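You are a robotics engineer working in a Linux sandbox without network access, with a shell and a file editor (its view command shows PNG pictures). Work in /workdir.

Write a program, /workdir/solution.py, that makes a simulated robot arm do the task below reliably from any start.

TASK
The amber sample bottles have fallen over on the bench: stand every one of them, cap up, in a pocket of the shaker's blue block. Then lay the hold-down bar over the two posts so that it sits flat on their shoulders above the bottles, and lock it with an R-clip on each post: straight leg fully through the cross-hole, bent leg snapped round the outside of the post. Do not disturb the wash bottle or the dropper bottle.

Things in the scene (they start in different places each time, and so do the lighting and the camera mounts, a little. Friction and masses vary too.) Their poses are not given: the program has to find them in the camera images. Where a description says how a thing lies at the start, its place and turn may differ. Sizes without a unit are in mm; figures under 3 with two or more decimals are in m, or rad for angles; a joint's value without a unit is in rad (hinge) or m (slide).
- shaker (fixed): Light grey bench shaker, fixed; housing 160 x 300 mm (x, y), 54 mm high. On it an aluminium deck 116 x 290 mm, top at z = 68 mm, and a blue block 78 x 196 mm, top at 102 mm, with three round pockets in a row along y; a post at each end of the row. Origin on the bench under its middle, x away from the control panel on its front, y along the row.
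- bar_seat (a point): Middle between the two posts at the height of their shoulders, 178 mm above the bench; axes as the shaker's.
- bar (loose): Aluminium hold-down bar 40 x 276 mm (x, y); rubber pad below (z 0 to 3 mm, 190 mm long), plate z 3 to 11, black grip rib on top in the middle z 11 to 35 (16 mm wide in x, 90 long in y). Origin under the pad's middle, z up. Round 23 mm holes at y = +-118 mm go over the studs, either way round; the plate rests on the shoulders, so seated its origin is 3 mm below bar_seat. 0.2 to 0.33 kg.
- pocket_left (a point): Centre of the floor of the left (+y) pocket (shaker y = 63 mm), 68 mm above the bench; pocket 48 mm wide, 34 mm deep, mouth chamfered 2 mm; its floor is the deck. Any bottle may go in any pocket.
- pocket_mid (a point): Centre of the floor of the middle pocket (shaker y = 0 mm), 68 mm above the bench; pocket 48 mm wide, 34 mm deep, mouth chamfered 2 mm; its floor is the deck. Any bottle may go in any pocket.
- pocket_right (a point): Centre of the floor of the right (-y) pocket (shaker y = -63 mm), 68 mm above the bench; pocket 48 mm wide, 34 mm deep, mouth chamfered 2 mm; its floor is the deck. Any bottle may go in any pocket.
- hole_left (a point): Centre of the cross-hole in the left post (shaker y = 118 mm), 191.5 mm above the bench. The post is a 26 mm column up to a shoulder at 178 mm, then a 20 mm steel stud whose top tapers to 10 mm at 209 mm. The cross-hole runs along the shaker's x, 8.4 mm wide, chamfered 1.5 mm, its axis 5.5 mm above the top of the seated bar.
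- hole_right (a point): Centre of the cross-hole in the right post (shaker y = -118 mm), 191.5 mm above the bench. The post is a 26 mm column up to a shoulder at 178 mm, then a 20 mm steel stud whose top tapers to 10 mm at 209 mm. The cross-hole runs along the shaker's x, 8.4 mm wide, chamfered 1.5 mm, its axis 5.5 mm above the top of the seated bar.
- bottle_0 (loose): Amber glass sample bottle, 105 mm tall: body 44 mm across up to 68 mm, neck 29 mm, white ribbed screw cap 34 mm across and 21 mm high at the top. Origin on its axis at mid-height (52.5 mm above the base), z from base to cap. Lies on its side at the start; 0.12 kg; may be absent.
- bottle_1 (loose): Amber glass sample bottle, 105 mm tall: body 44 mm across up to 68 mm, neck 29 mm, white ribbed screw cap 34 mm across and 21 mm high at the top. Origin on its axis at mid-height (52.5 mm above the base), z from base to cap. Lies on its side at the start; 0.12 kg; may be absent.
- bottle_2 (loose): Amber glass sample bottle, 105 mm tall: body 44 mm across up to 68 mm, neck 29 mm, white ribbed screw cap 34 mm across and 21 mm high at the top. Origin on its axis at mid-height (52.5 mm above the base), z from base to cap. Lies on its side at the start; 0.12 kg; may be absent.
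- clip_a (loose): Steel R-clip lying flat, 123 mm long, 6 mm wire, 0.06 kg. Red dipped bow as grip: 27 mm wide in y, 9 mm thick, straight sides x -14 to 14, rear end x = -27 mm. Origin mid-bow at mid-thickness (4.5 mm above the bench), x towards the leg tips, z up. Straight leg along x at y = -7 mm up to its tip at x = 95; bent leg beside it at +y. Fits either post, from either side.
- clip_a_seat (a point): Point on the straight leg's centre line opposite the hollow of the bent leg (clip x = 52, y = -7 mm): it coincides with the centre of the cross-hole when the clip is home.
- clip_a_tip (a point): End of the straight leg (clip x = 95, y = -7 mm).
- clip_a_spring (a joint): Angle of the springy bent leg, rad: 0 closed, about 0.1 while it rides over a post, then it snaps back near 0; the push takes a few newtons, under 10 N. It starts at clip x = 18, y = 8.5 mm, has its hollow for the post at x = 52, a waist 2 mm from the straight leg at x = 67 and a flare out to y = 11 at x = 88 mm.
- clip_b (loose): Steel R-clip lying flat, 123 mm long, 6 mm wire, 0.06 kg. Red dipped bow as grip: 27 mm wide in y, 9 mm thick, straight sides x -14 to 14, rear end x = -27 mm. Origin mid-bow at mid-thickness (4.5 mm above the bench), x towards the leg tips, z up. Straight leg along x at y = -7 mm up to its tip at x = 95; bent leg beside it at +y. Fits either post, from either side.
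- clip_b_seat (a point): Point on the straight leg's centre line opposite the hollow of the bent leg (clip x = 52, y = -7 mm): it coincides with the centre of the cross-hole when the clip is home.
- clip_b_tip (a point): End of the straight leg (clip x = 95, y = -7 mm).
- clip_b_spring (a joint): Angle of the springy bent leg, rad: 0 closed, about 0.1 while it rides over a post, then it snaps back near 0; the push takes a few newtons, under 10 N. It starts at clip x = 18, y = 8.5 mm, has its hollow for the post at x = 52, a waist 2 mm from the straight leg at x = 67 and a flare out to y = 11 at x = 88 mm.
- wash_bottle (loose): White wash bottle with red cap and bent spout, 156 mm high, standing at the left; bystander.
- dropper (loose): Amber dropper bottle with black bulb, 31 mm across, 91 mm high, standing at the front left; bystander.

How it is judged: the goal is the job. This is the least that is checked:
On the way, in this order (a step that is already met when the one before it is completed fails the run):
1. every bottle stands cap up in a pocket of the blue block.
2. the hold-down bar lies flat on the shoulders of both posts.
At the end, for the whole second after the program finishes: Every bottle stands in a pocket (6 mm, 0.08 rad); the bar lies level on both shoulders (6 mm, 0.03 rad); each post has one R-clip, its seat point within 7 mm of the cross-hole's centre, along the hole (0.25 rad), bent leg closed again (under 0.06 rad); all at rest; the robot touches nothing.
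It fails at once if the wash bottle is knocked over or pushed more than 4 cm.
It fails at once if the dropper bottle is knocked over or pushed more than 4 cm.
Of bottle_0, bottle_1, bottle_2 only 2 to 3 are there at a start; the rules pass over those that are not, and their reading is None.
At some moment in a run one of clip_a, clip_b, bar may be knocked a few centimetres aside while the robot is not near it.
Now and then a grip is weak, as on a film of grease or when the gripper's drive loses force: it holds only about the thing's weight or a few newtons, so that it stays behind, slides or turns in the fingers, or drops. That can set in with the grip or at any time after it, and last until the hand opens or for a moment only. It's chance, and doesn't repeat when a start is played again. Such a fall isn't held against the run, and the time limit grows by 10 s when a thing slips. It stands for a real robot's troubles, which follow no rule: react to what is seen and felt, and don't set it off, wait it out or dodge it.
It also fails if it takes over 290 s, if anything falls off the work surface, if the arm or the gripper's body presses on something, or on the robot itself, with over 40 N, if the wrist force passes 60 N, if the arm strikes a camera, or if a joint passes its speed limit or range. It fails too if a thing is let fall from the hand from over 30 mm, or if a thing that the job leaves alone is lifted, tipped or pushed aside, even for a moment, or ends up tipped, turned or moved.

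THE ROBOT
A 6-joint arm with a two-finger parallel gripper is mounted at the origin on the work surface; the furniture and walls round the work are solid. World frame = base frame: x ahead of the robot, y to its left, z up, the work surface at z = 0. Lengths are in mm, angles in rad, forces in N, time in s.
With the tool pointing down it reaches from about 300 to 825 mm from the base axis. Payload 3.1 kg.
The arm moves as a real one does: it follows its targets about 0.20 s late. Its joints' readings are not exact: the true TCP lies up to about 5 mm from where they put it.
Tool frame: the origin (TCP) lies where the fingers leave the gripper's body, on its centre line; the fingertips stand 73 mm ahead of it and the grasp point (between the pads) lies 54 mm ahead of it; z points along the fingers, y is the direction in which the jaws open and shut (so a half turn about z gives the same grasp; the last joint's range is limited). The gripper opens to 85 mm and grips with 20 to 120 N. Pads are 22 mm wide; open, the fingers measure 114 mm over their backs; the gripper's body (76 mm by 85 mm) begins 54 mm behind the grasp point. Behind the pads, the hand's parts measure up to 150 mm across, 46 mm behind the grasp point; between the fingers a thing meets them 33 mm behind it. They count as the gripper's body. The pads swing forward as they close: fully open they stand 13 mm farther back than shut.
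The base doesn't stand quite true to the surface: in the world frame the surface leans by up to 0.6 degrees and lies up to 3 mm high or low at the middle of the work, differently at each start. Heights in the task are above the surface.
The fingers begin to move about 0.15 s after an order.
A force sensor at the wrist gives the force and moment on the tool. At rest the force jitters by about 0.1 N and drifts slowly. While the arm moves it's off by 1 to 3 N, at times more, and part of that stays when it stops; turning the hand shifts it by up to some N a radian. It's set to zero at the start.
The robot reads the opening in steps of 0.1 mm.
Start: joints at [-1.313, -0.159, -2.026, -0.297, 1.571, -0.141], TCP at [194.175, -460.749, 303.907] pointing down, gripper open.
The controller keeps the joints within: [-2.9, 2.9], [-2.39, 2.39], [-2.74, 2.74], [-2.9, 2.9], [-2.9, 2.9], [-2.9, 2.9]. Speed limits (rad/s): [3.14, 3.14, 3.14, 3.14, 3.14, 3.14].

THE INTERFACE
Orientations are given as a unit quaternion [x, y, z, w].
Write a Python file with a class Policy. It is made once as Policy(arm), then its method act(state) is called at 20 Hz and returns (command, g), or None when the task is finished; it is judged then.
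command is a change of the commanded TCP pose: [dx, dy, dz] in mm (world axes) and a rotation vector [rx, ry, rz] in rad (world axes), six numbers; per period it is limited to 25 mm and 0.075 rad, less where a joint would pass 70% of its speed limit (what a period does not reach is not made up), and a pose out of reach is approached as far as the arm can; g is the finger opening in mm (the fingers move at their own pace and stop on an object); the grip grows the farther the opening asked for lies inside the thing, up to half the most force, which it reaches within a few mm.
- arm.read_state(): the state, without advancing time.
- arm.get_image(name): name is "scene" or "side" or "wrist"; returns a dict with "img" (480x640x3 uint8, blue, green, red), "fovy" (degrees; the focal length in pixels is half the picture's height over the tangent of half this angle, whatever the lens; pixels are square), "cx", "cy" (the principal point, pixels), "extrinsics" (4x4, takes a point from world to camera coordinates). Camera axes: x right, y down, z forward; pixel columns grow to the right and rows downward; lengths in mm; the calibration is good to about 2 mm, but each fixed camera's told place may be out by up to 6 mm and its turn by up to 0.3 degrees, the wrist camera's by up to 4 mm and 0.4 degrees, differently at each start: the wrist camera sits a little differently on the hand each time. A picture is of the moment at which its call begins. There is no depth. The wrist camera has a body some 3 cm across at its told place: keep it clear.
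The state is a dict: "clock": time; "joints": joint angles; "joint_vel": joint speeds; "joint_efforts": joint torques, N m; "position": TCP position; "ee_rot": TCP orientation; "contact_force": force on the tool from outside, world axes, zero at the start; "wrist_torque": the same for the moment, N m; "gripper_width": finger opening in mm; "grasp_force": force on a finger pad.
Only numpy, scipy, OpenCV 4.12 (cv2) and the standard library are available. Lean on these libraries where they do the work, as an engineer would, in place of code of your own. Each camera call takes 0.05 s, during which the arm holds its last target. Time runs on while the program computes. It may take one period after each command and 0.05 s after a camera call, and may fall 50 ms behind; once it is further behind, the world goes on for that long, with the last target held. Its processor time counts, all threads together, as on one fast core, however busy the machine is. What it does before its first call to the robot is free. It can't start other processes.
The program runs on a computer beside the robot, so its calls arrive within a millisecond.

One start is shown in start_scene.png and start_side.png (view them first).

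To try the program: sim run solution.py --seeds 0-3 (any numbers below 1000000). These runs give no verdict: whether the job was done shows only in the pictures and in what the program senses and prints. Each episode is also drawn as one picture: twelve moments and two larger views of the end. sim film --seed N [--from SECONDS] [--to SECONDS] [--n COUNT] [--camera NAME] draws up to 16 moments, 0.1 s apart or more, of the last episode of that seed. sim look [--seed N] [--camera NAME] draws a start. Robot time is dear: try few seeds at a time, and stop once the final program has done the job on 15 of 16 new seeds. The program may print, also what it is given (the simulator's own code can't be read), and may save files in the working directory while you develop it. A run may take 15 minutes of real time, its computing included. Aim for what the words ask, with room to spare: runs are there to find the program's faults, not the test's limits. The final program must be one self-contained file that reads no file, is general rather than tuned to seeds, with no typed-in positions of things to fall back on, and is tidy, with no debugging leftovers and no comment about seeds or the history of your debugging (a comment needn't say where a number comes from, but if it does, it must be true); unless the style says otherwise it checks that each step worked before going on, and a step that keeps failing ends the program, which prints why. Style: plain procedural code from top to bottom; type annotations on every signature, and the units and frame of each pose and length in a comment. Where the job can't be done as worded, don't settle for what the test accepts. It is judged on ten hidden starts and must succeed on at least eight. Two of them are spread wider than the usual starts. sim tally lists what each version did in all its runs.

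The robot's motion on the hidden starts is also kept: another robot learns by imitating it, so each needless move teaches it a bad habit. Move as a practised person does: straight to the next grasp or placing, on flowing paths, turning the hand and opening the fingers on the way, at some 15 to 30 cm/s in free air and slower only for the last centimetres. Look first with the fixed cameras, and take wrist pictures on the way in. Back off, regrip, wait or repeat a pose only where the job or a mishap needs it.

View /workdir/start_scene.png

View /workdir/start_side.png

```bash
cd /workdir; ls -la; sim --help; sim run --help; sim look --help; sim film --help; nproc; python3 -V
```

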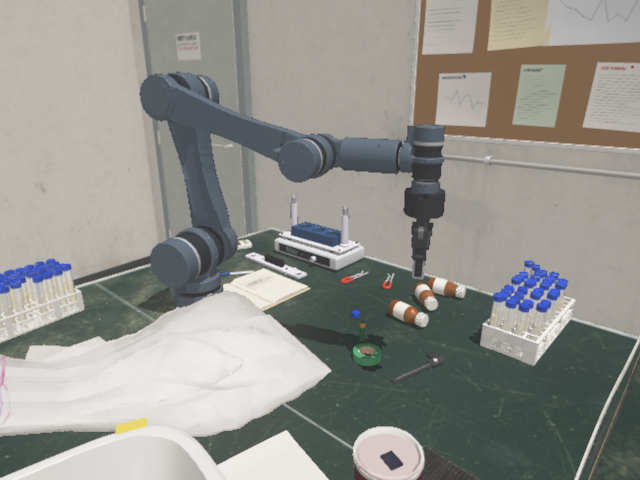

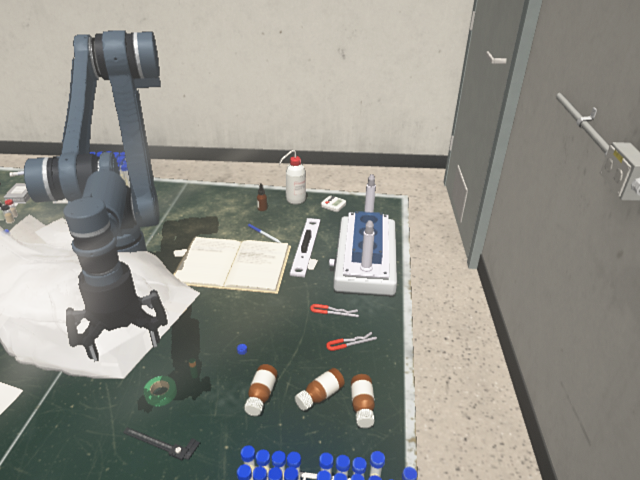

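```text
total 712
drwxr-xr-x  3 agent agent   4096 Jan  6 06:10 .
drwxr-xr-x 23 root  root    4096 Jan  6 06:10 ..
drwxr-xr-x  2 agent agent   4096 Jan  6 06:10 pics
-rw-r--r--  1 agent agent 327074 Jan  1  1970 start_scene.png
-rw-r--r--  1 agent agent 385318 Jan  1  1970 start_side.png
usage: sim [-h] {run,look,film,tally} ...

positional arguments:
  {run,look,film,tally}

options:
  -h, --help            show this help message and exit
usage: sim run [-h] [--seeds SEEDS] [--film] program

positional arguments:
  program

options:
  -h, --help     show this help message and exit
  --seeds SEEDS
  --film
usage: sim look [-h] [--seed SEED] [--camera CAMERA]

options:
  -h, --help       show this help message and exit
  --seed SEED
  --camera CAMERA
usage: sim film [-h] [--seed SEED] [--from START] [--to STOP] [--n N]
                [--camera CAMERA]

options:
  -h, --help       show this help message and exit
  --seed SEED
  --from START
  --to STOP
  --n N
  --camera CAMERA
4
Python 3.13.15
```

```bash
cd /workdir; mkdir -p d; cat > probe.py <<'E'
import numpy as np, cv2, pickle, os, time
class Policy:
    def __init__(s, arm):
        s.arm=arm
    def act(s, st):
        d={n:s.arm.get_image(n) for n in ("scene","side","wrist")}
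        d['st']=st
        k=len([f for f in os.listdir('d') if f.startswith('s')])
        pickle.dump(d,open(f'd/s{k}.pkl','wb'))
        np.set_printoptions(precision=3,suppress=True)
        print(k,st)
        for n in ("scene","side","wrist"):
            print(n,{a:b for a,b in d[n].items() if a!='img'}, np.linalg.inv(d[n]['extrinsics'])[:3,3])
        return None
E
sim run probe.py --seeds 0-1; ls d pics; for s in 2 3 4 5 6 7; do sim look --seed $s --camera side; done; sim tally
```

```text
seed 0: ran (1.45 s)
  peaks (forces smoothed over 0.04 s; joint_speed as a share of its limit): {'wrist_N': 0.07, 'joint_speed': 0.0}
  printed:
    1 {'clock': 0.0, 'joints': array([-1.312, -0.158, -2.033, -0.289,  1.574, -0.141]), 'joint_vel': array([-0.   , -0.001, -0.001, -0.001, -0.001,  0.   ]), 'joint_efforts': array([ -0.012, -23.34 ,  18.269,  -4.464,  -0.007,   0.015]), 'position': array([ 194.276, -457.559,  298.644]), 'ee_rot': array([ 0.833, -0.553, -0.004, -0.006]), 'contact_force': array([0., 0., 0.]), 'wrist_torque': array([-0.   , -0.001,  0.   ]), 'grasp_force': 0.0, 'gripper_width': 85.40999999999998}
    scene {'fovy': 55.727002140743465, 'cx': 324.83540210374963, 'cy': 240.117156410223, 'extrinsics': array([[   0.609,   -0.792,   -0.035, -274.744],
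           [  -0.279,   -0.173,   -0.945,  256.891],
           [   0.742,    0.586,   -0.326, 1119.114],
           [   0.   ,    0.   ,    0.   ,    1.   ]])} [-591.25  -828.617  598.091]
    side {'fovy': 48.72840158988319, 'cx': 318.32258624648944, 'cy': 247.87421501571828, 'extrinsics': array([[   1.   ,    0.021,   -0.019, -465.747],
           [  -0.004,   -0.576,   -0.817,  120.074],
           [  -0.028,    0.817,   -0.576, 1388.736],
           [   0.   ,    0.   ,    0.   ,    1.   ]])} [  504.949 -1055.611   889.178]
    wrist {'fovy': 52.89490298826952, 'cx': 314.0874184815164, 'cy': 240.0009015320766, 'extrinsics': array([[ -0.921,  -0.389,  -0.004, -17.544],
           [ -0.368,   0.867,   0.336, 424.359],
           [ -0.127,   0.311,  -0.942, 541.834],
           [  0.   ,   0.   ,   0.   ,   1.   ]])} [ 209.063 -543.286  367.566]
seed 1: ran (1.45 s)
  peaks (forces smoothed over 0.04 s; joint_speed as a share of its limit): {'wrist_N': 0.05, 'joint_speed': 0.0}
  printed:
    0 {'clock': 0.0, 'joints': array([-1.316, -0.158, -2.033, -0.289,  1.573, -0.141]), 'joint_vel': array([ 0.001, -0.001, -0.001,  0.   ,  0.001,  0.001]), 'joint_efforts': array([  0.16 , -23.495,  18.272,  -4.457,   0.043,   0.035]), 'position': array([ 192.362, -458.345,  298.638]), 'ee_rot': array([ 0.832, -0.554, -0.005, -0.005]), 'contact_force': array([0., 0., 0.]), 'wrist_torque': array([0.009, 0.006, 0.004]), 'grasp_force': 0.0, 'gripper_width': 85.40999999999998}
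    scene {'fovy': 55.727002140743465, 'cx': 324.83540210374963, 'cy': 240.117156410223, 'extrinsics': array([[   0.615,   -0.788,   -0.009, -279.613],
           [  -0.27 ,   -0.2  ,   -0.942,  260.796],
           [   0.741,    0.582,   -0.336, 1097.051],
           [   0.   ,    0.   ,    0.   ,    1.   ]])} [-570.155 -806.558  611.642]
    side {'fovy': 48.72840158988319, 'cx': 318.32258624648944, 'cy': 247.87421501571828, 'extrinsics': array([[   0.999,    0.042,   -0.018, -468.88 ],
           [   0.011,   -0.606,   -0.795,   88.849],
           [  -0.044,    0.794,   -0.606, 1408.562],
           [   0.   ,    0.   ,    0.   ,    1.   ]])} [  529.964 -1045.152   915.742]
    wrist {'fovy': 52.89490298826952, 'cx': 314.0874184815164, 'cy': 240.0009015320766, 'extrinsics': array([[ -0.923,  -0.386,  -0.003, -17.978],
           [ -0.364,   0.868,   0.336, 424.279],
           [ -0.127,   0.311,  -0.942, 541.879],
           [  0.   ,   0.   ,   0.   ,   1.   ]])} [ 206.886 -544.11   367.576]
2 run
d:
s0.pkl
s1.pkl

pics:
picture: /workdir/pics/look_1.png
picture: /workdir/pics/look_2.png
picture: /workdir/pics/look_3.png
picture: /workdir/pics/look_4.png
picture: /workdir/pics/look_5.png
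picture: /workdir/pics/look_6.png
version 1, probe.py: 2 runs, on seeds 0-1; peak wrist force 0 N, highest fall 0 mm, largest shift of a thing to be left alone 0 mm
The program as it stands hasn't run.
```

```bash
cd /workdir; python3 -c "
import cv2,numpy as np,pickle
ims=[cv2.imread(f'pics/look_{i}.png') for i in range(1,7)]
print(ims[0].shape)
cv2.imwrite('a.png',np.vstack([np.hstack(ims[:3]),np.hstack(ims[3:])]))
r=[]
for k in (0,1):
  d=pickle.load(open(f'd/s{k}.pkl','rb'))
  r.append(np.hstack([d[n]['img'] for n in ('scene','side','wrist')]))
cv2.imwrite('b.png',np.vstack(r))
"
```

View /workdir/a.png

View /workdir/b.png

```text
(480, 640, 3)
```

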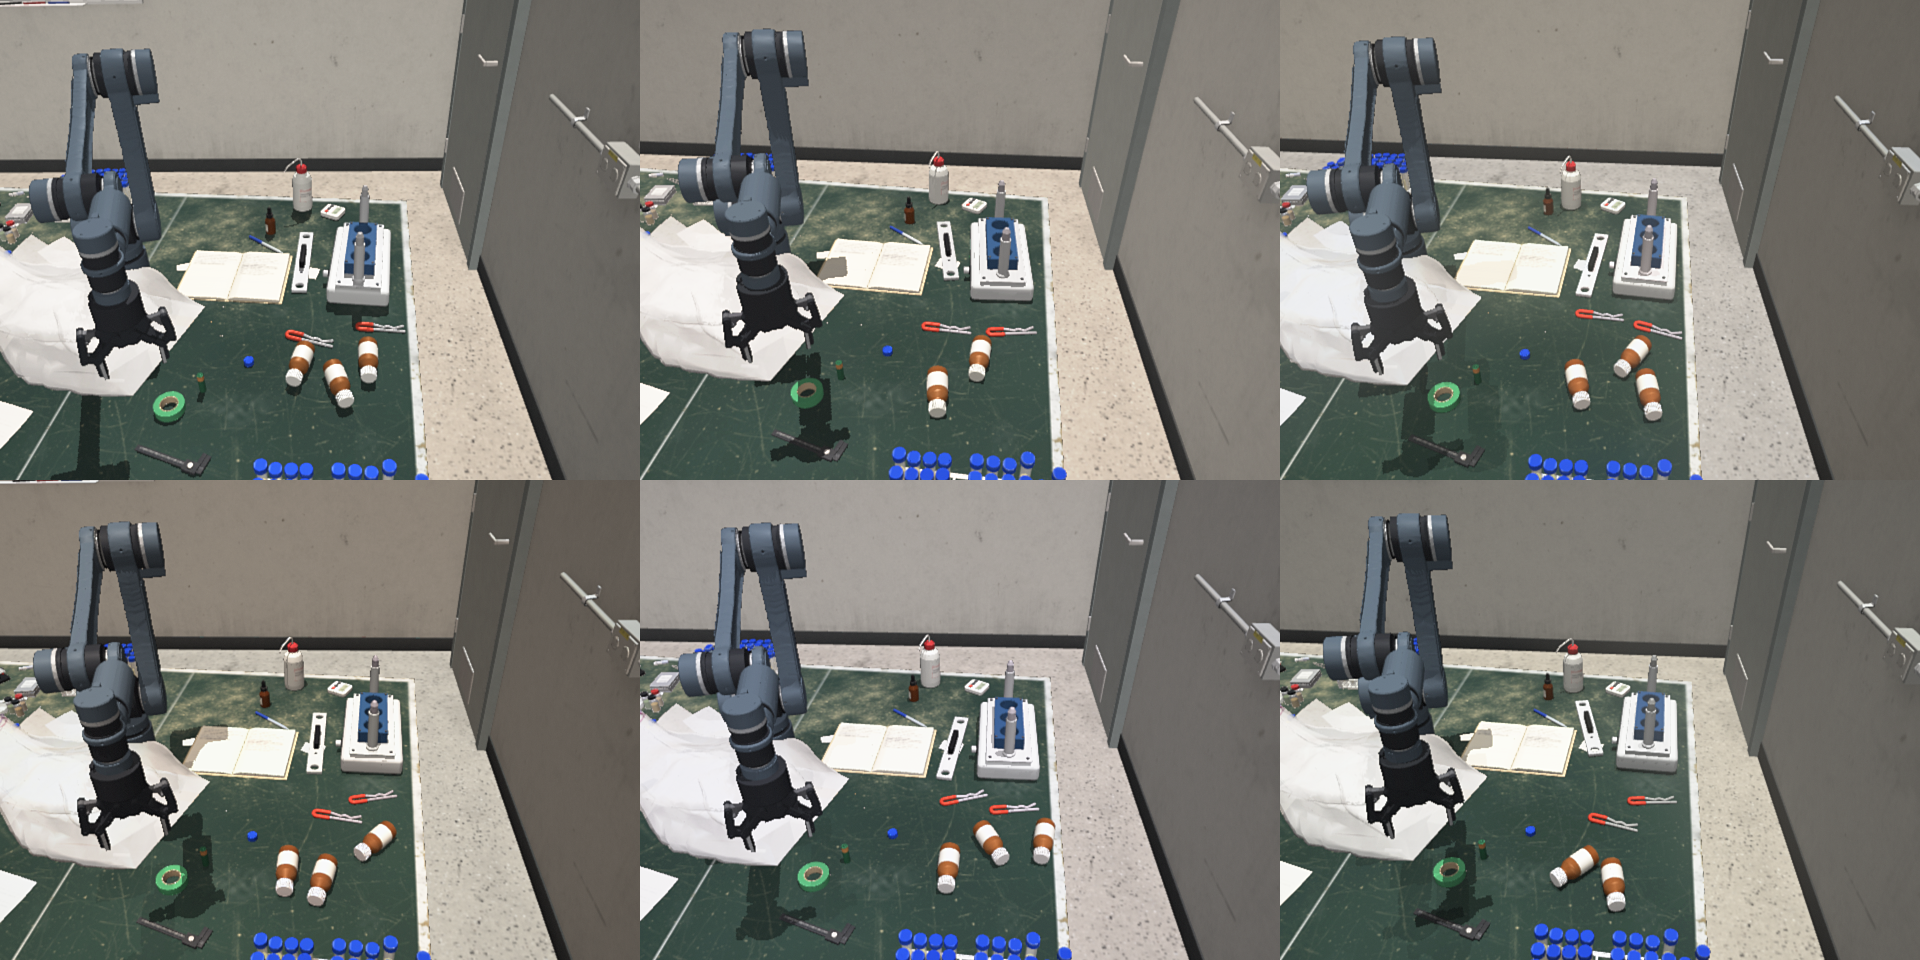

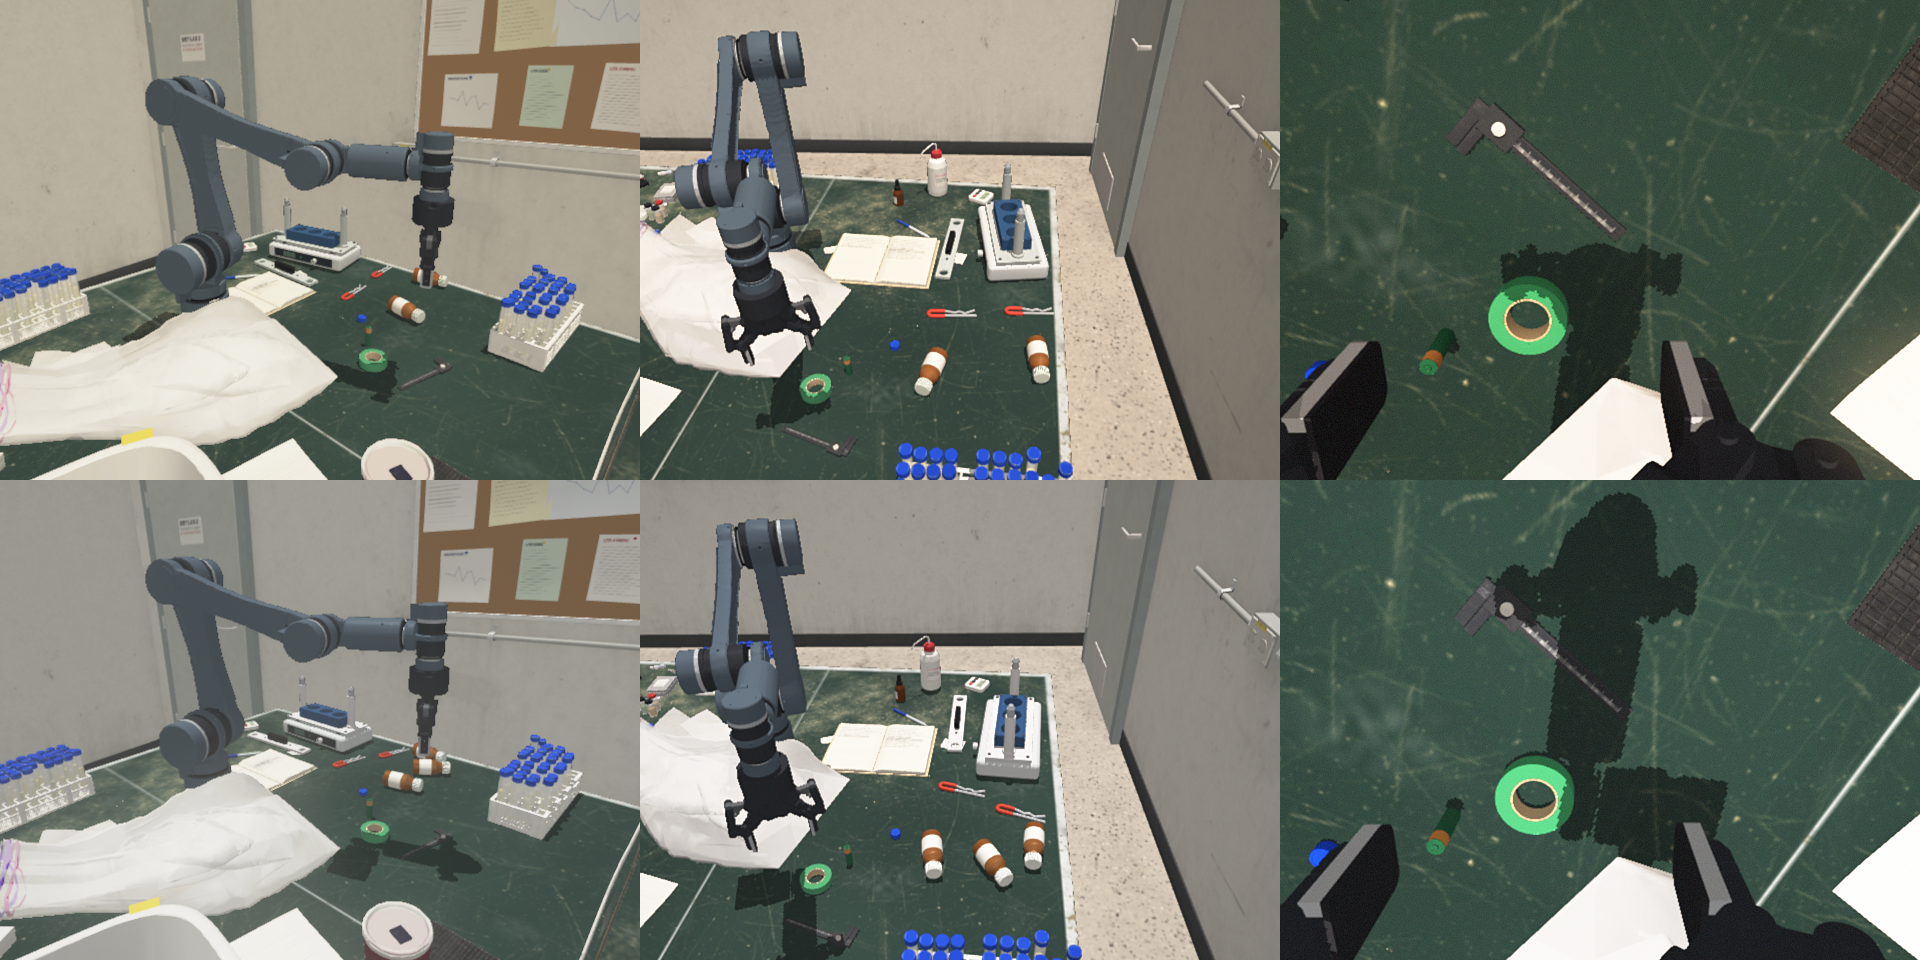

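```bash
cd /workdir; cat > u.py <<'E'
import cv2,numpy as np,pickle
from scipy.spatial.transform import Rotation as R
np.set_printoptions(precision=3,suppress=True,linewidth=160)
def K(c):
    f=240/np.tan(np.radians(c['fovy'])/2); return np.array([[f,0,c['cx']],[0,f,c['cy']],[0,0,1]])
def top(c,z=0,x0=100,x1=850,y0=-650,y1=550,s=1):
    P=K(c)@np.array(c['extrinsics'])[:3]
    A=np.array([[1/s,0,x0],[0,-1/s,y1],[0,0,z],[0,0,1]])
    im=cv2.warpPerspective(c['img'],P@A,(int((x1-x0)*s),int((y1-y0)*s)),flags=cv2.WARP_INVERSE_MAP|cv2.INTER_CUBIC)
    for x in range(x0,x1,100): cv2.putText(im,str(x),(int((x-x0)*s),12),0,.4,(0,255,255)); cv2.line(im,(int((x-x0)*s),0),(int((x-x0)*s),5000),(0,160,160))
    for y in range(-600,y1,100): cv2.putText(im,str(y),(0,int((y1-y)*s)),0,.4,(0,255,255)); cv2.line(im,(0,int((y1-y)*s)),(5000,int((y1-y)*s)),(0,160,160))
    return im
E
python3 -c "
from u import *
ds=[pickle.load(open(f'd/s{k}.pkl','rb')) for k in (0,1)]
cv2.imwrite('a.png',np.hstack([top(d['side']) for d in ds]))
for d in ds:
  T=np.eye(4);T[:3,:3]=R.from_quat(d['st']['ee_rot']).as_matrix();T[:3,3]=d['st']['position']
  print(T);print(np.linalg.inv(T)@np.linalg.inv(d['wrist']['extrinsics']))
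"
```

View /workdir/a.png

```text
[[   0.386   -0.923   -0.002  192.362]
 [  -0.923   -0.386    0.014 -458.345]
 [  -0.014   -0.004   -1.     298.638]
 [   0.       0.       0.       1.   ]]
[[  0.     -0.946  -0.323  83.764]
 [  1.      0.      0.001  19.403]
 [ -0.001  -0.323   0.946 -70.186]
 [  0.      0.      0.      1.   ]]
[[   0.389   -0.921   -0.001  194.276]
 [  -0.921   -0.389    0.015 -457.559]
 [  -0.014   -0.005   -1.     298.644]
 [   0.       0.       0.       1.   ]]
[[  0.     -0.946  -0.323  83.764]
 [  1.      0.      0.001  19.409]
 [ -0.001  -0.323   0.946 -70.177]
 [  0.      0.      0.      1.   ]]
```

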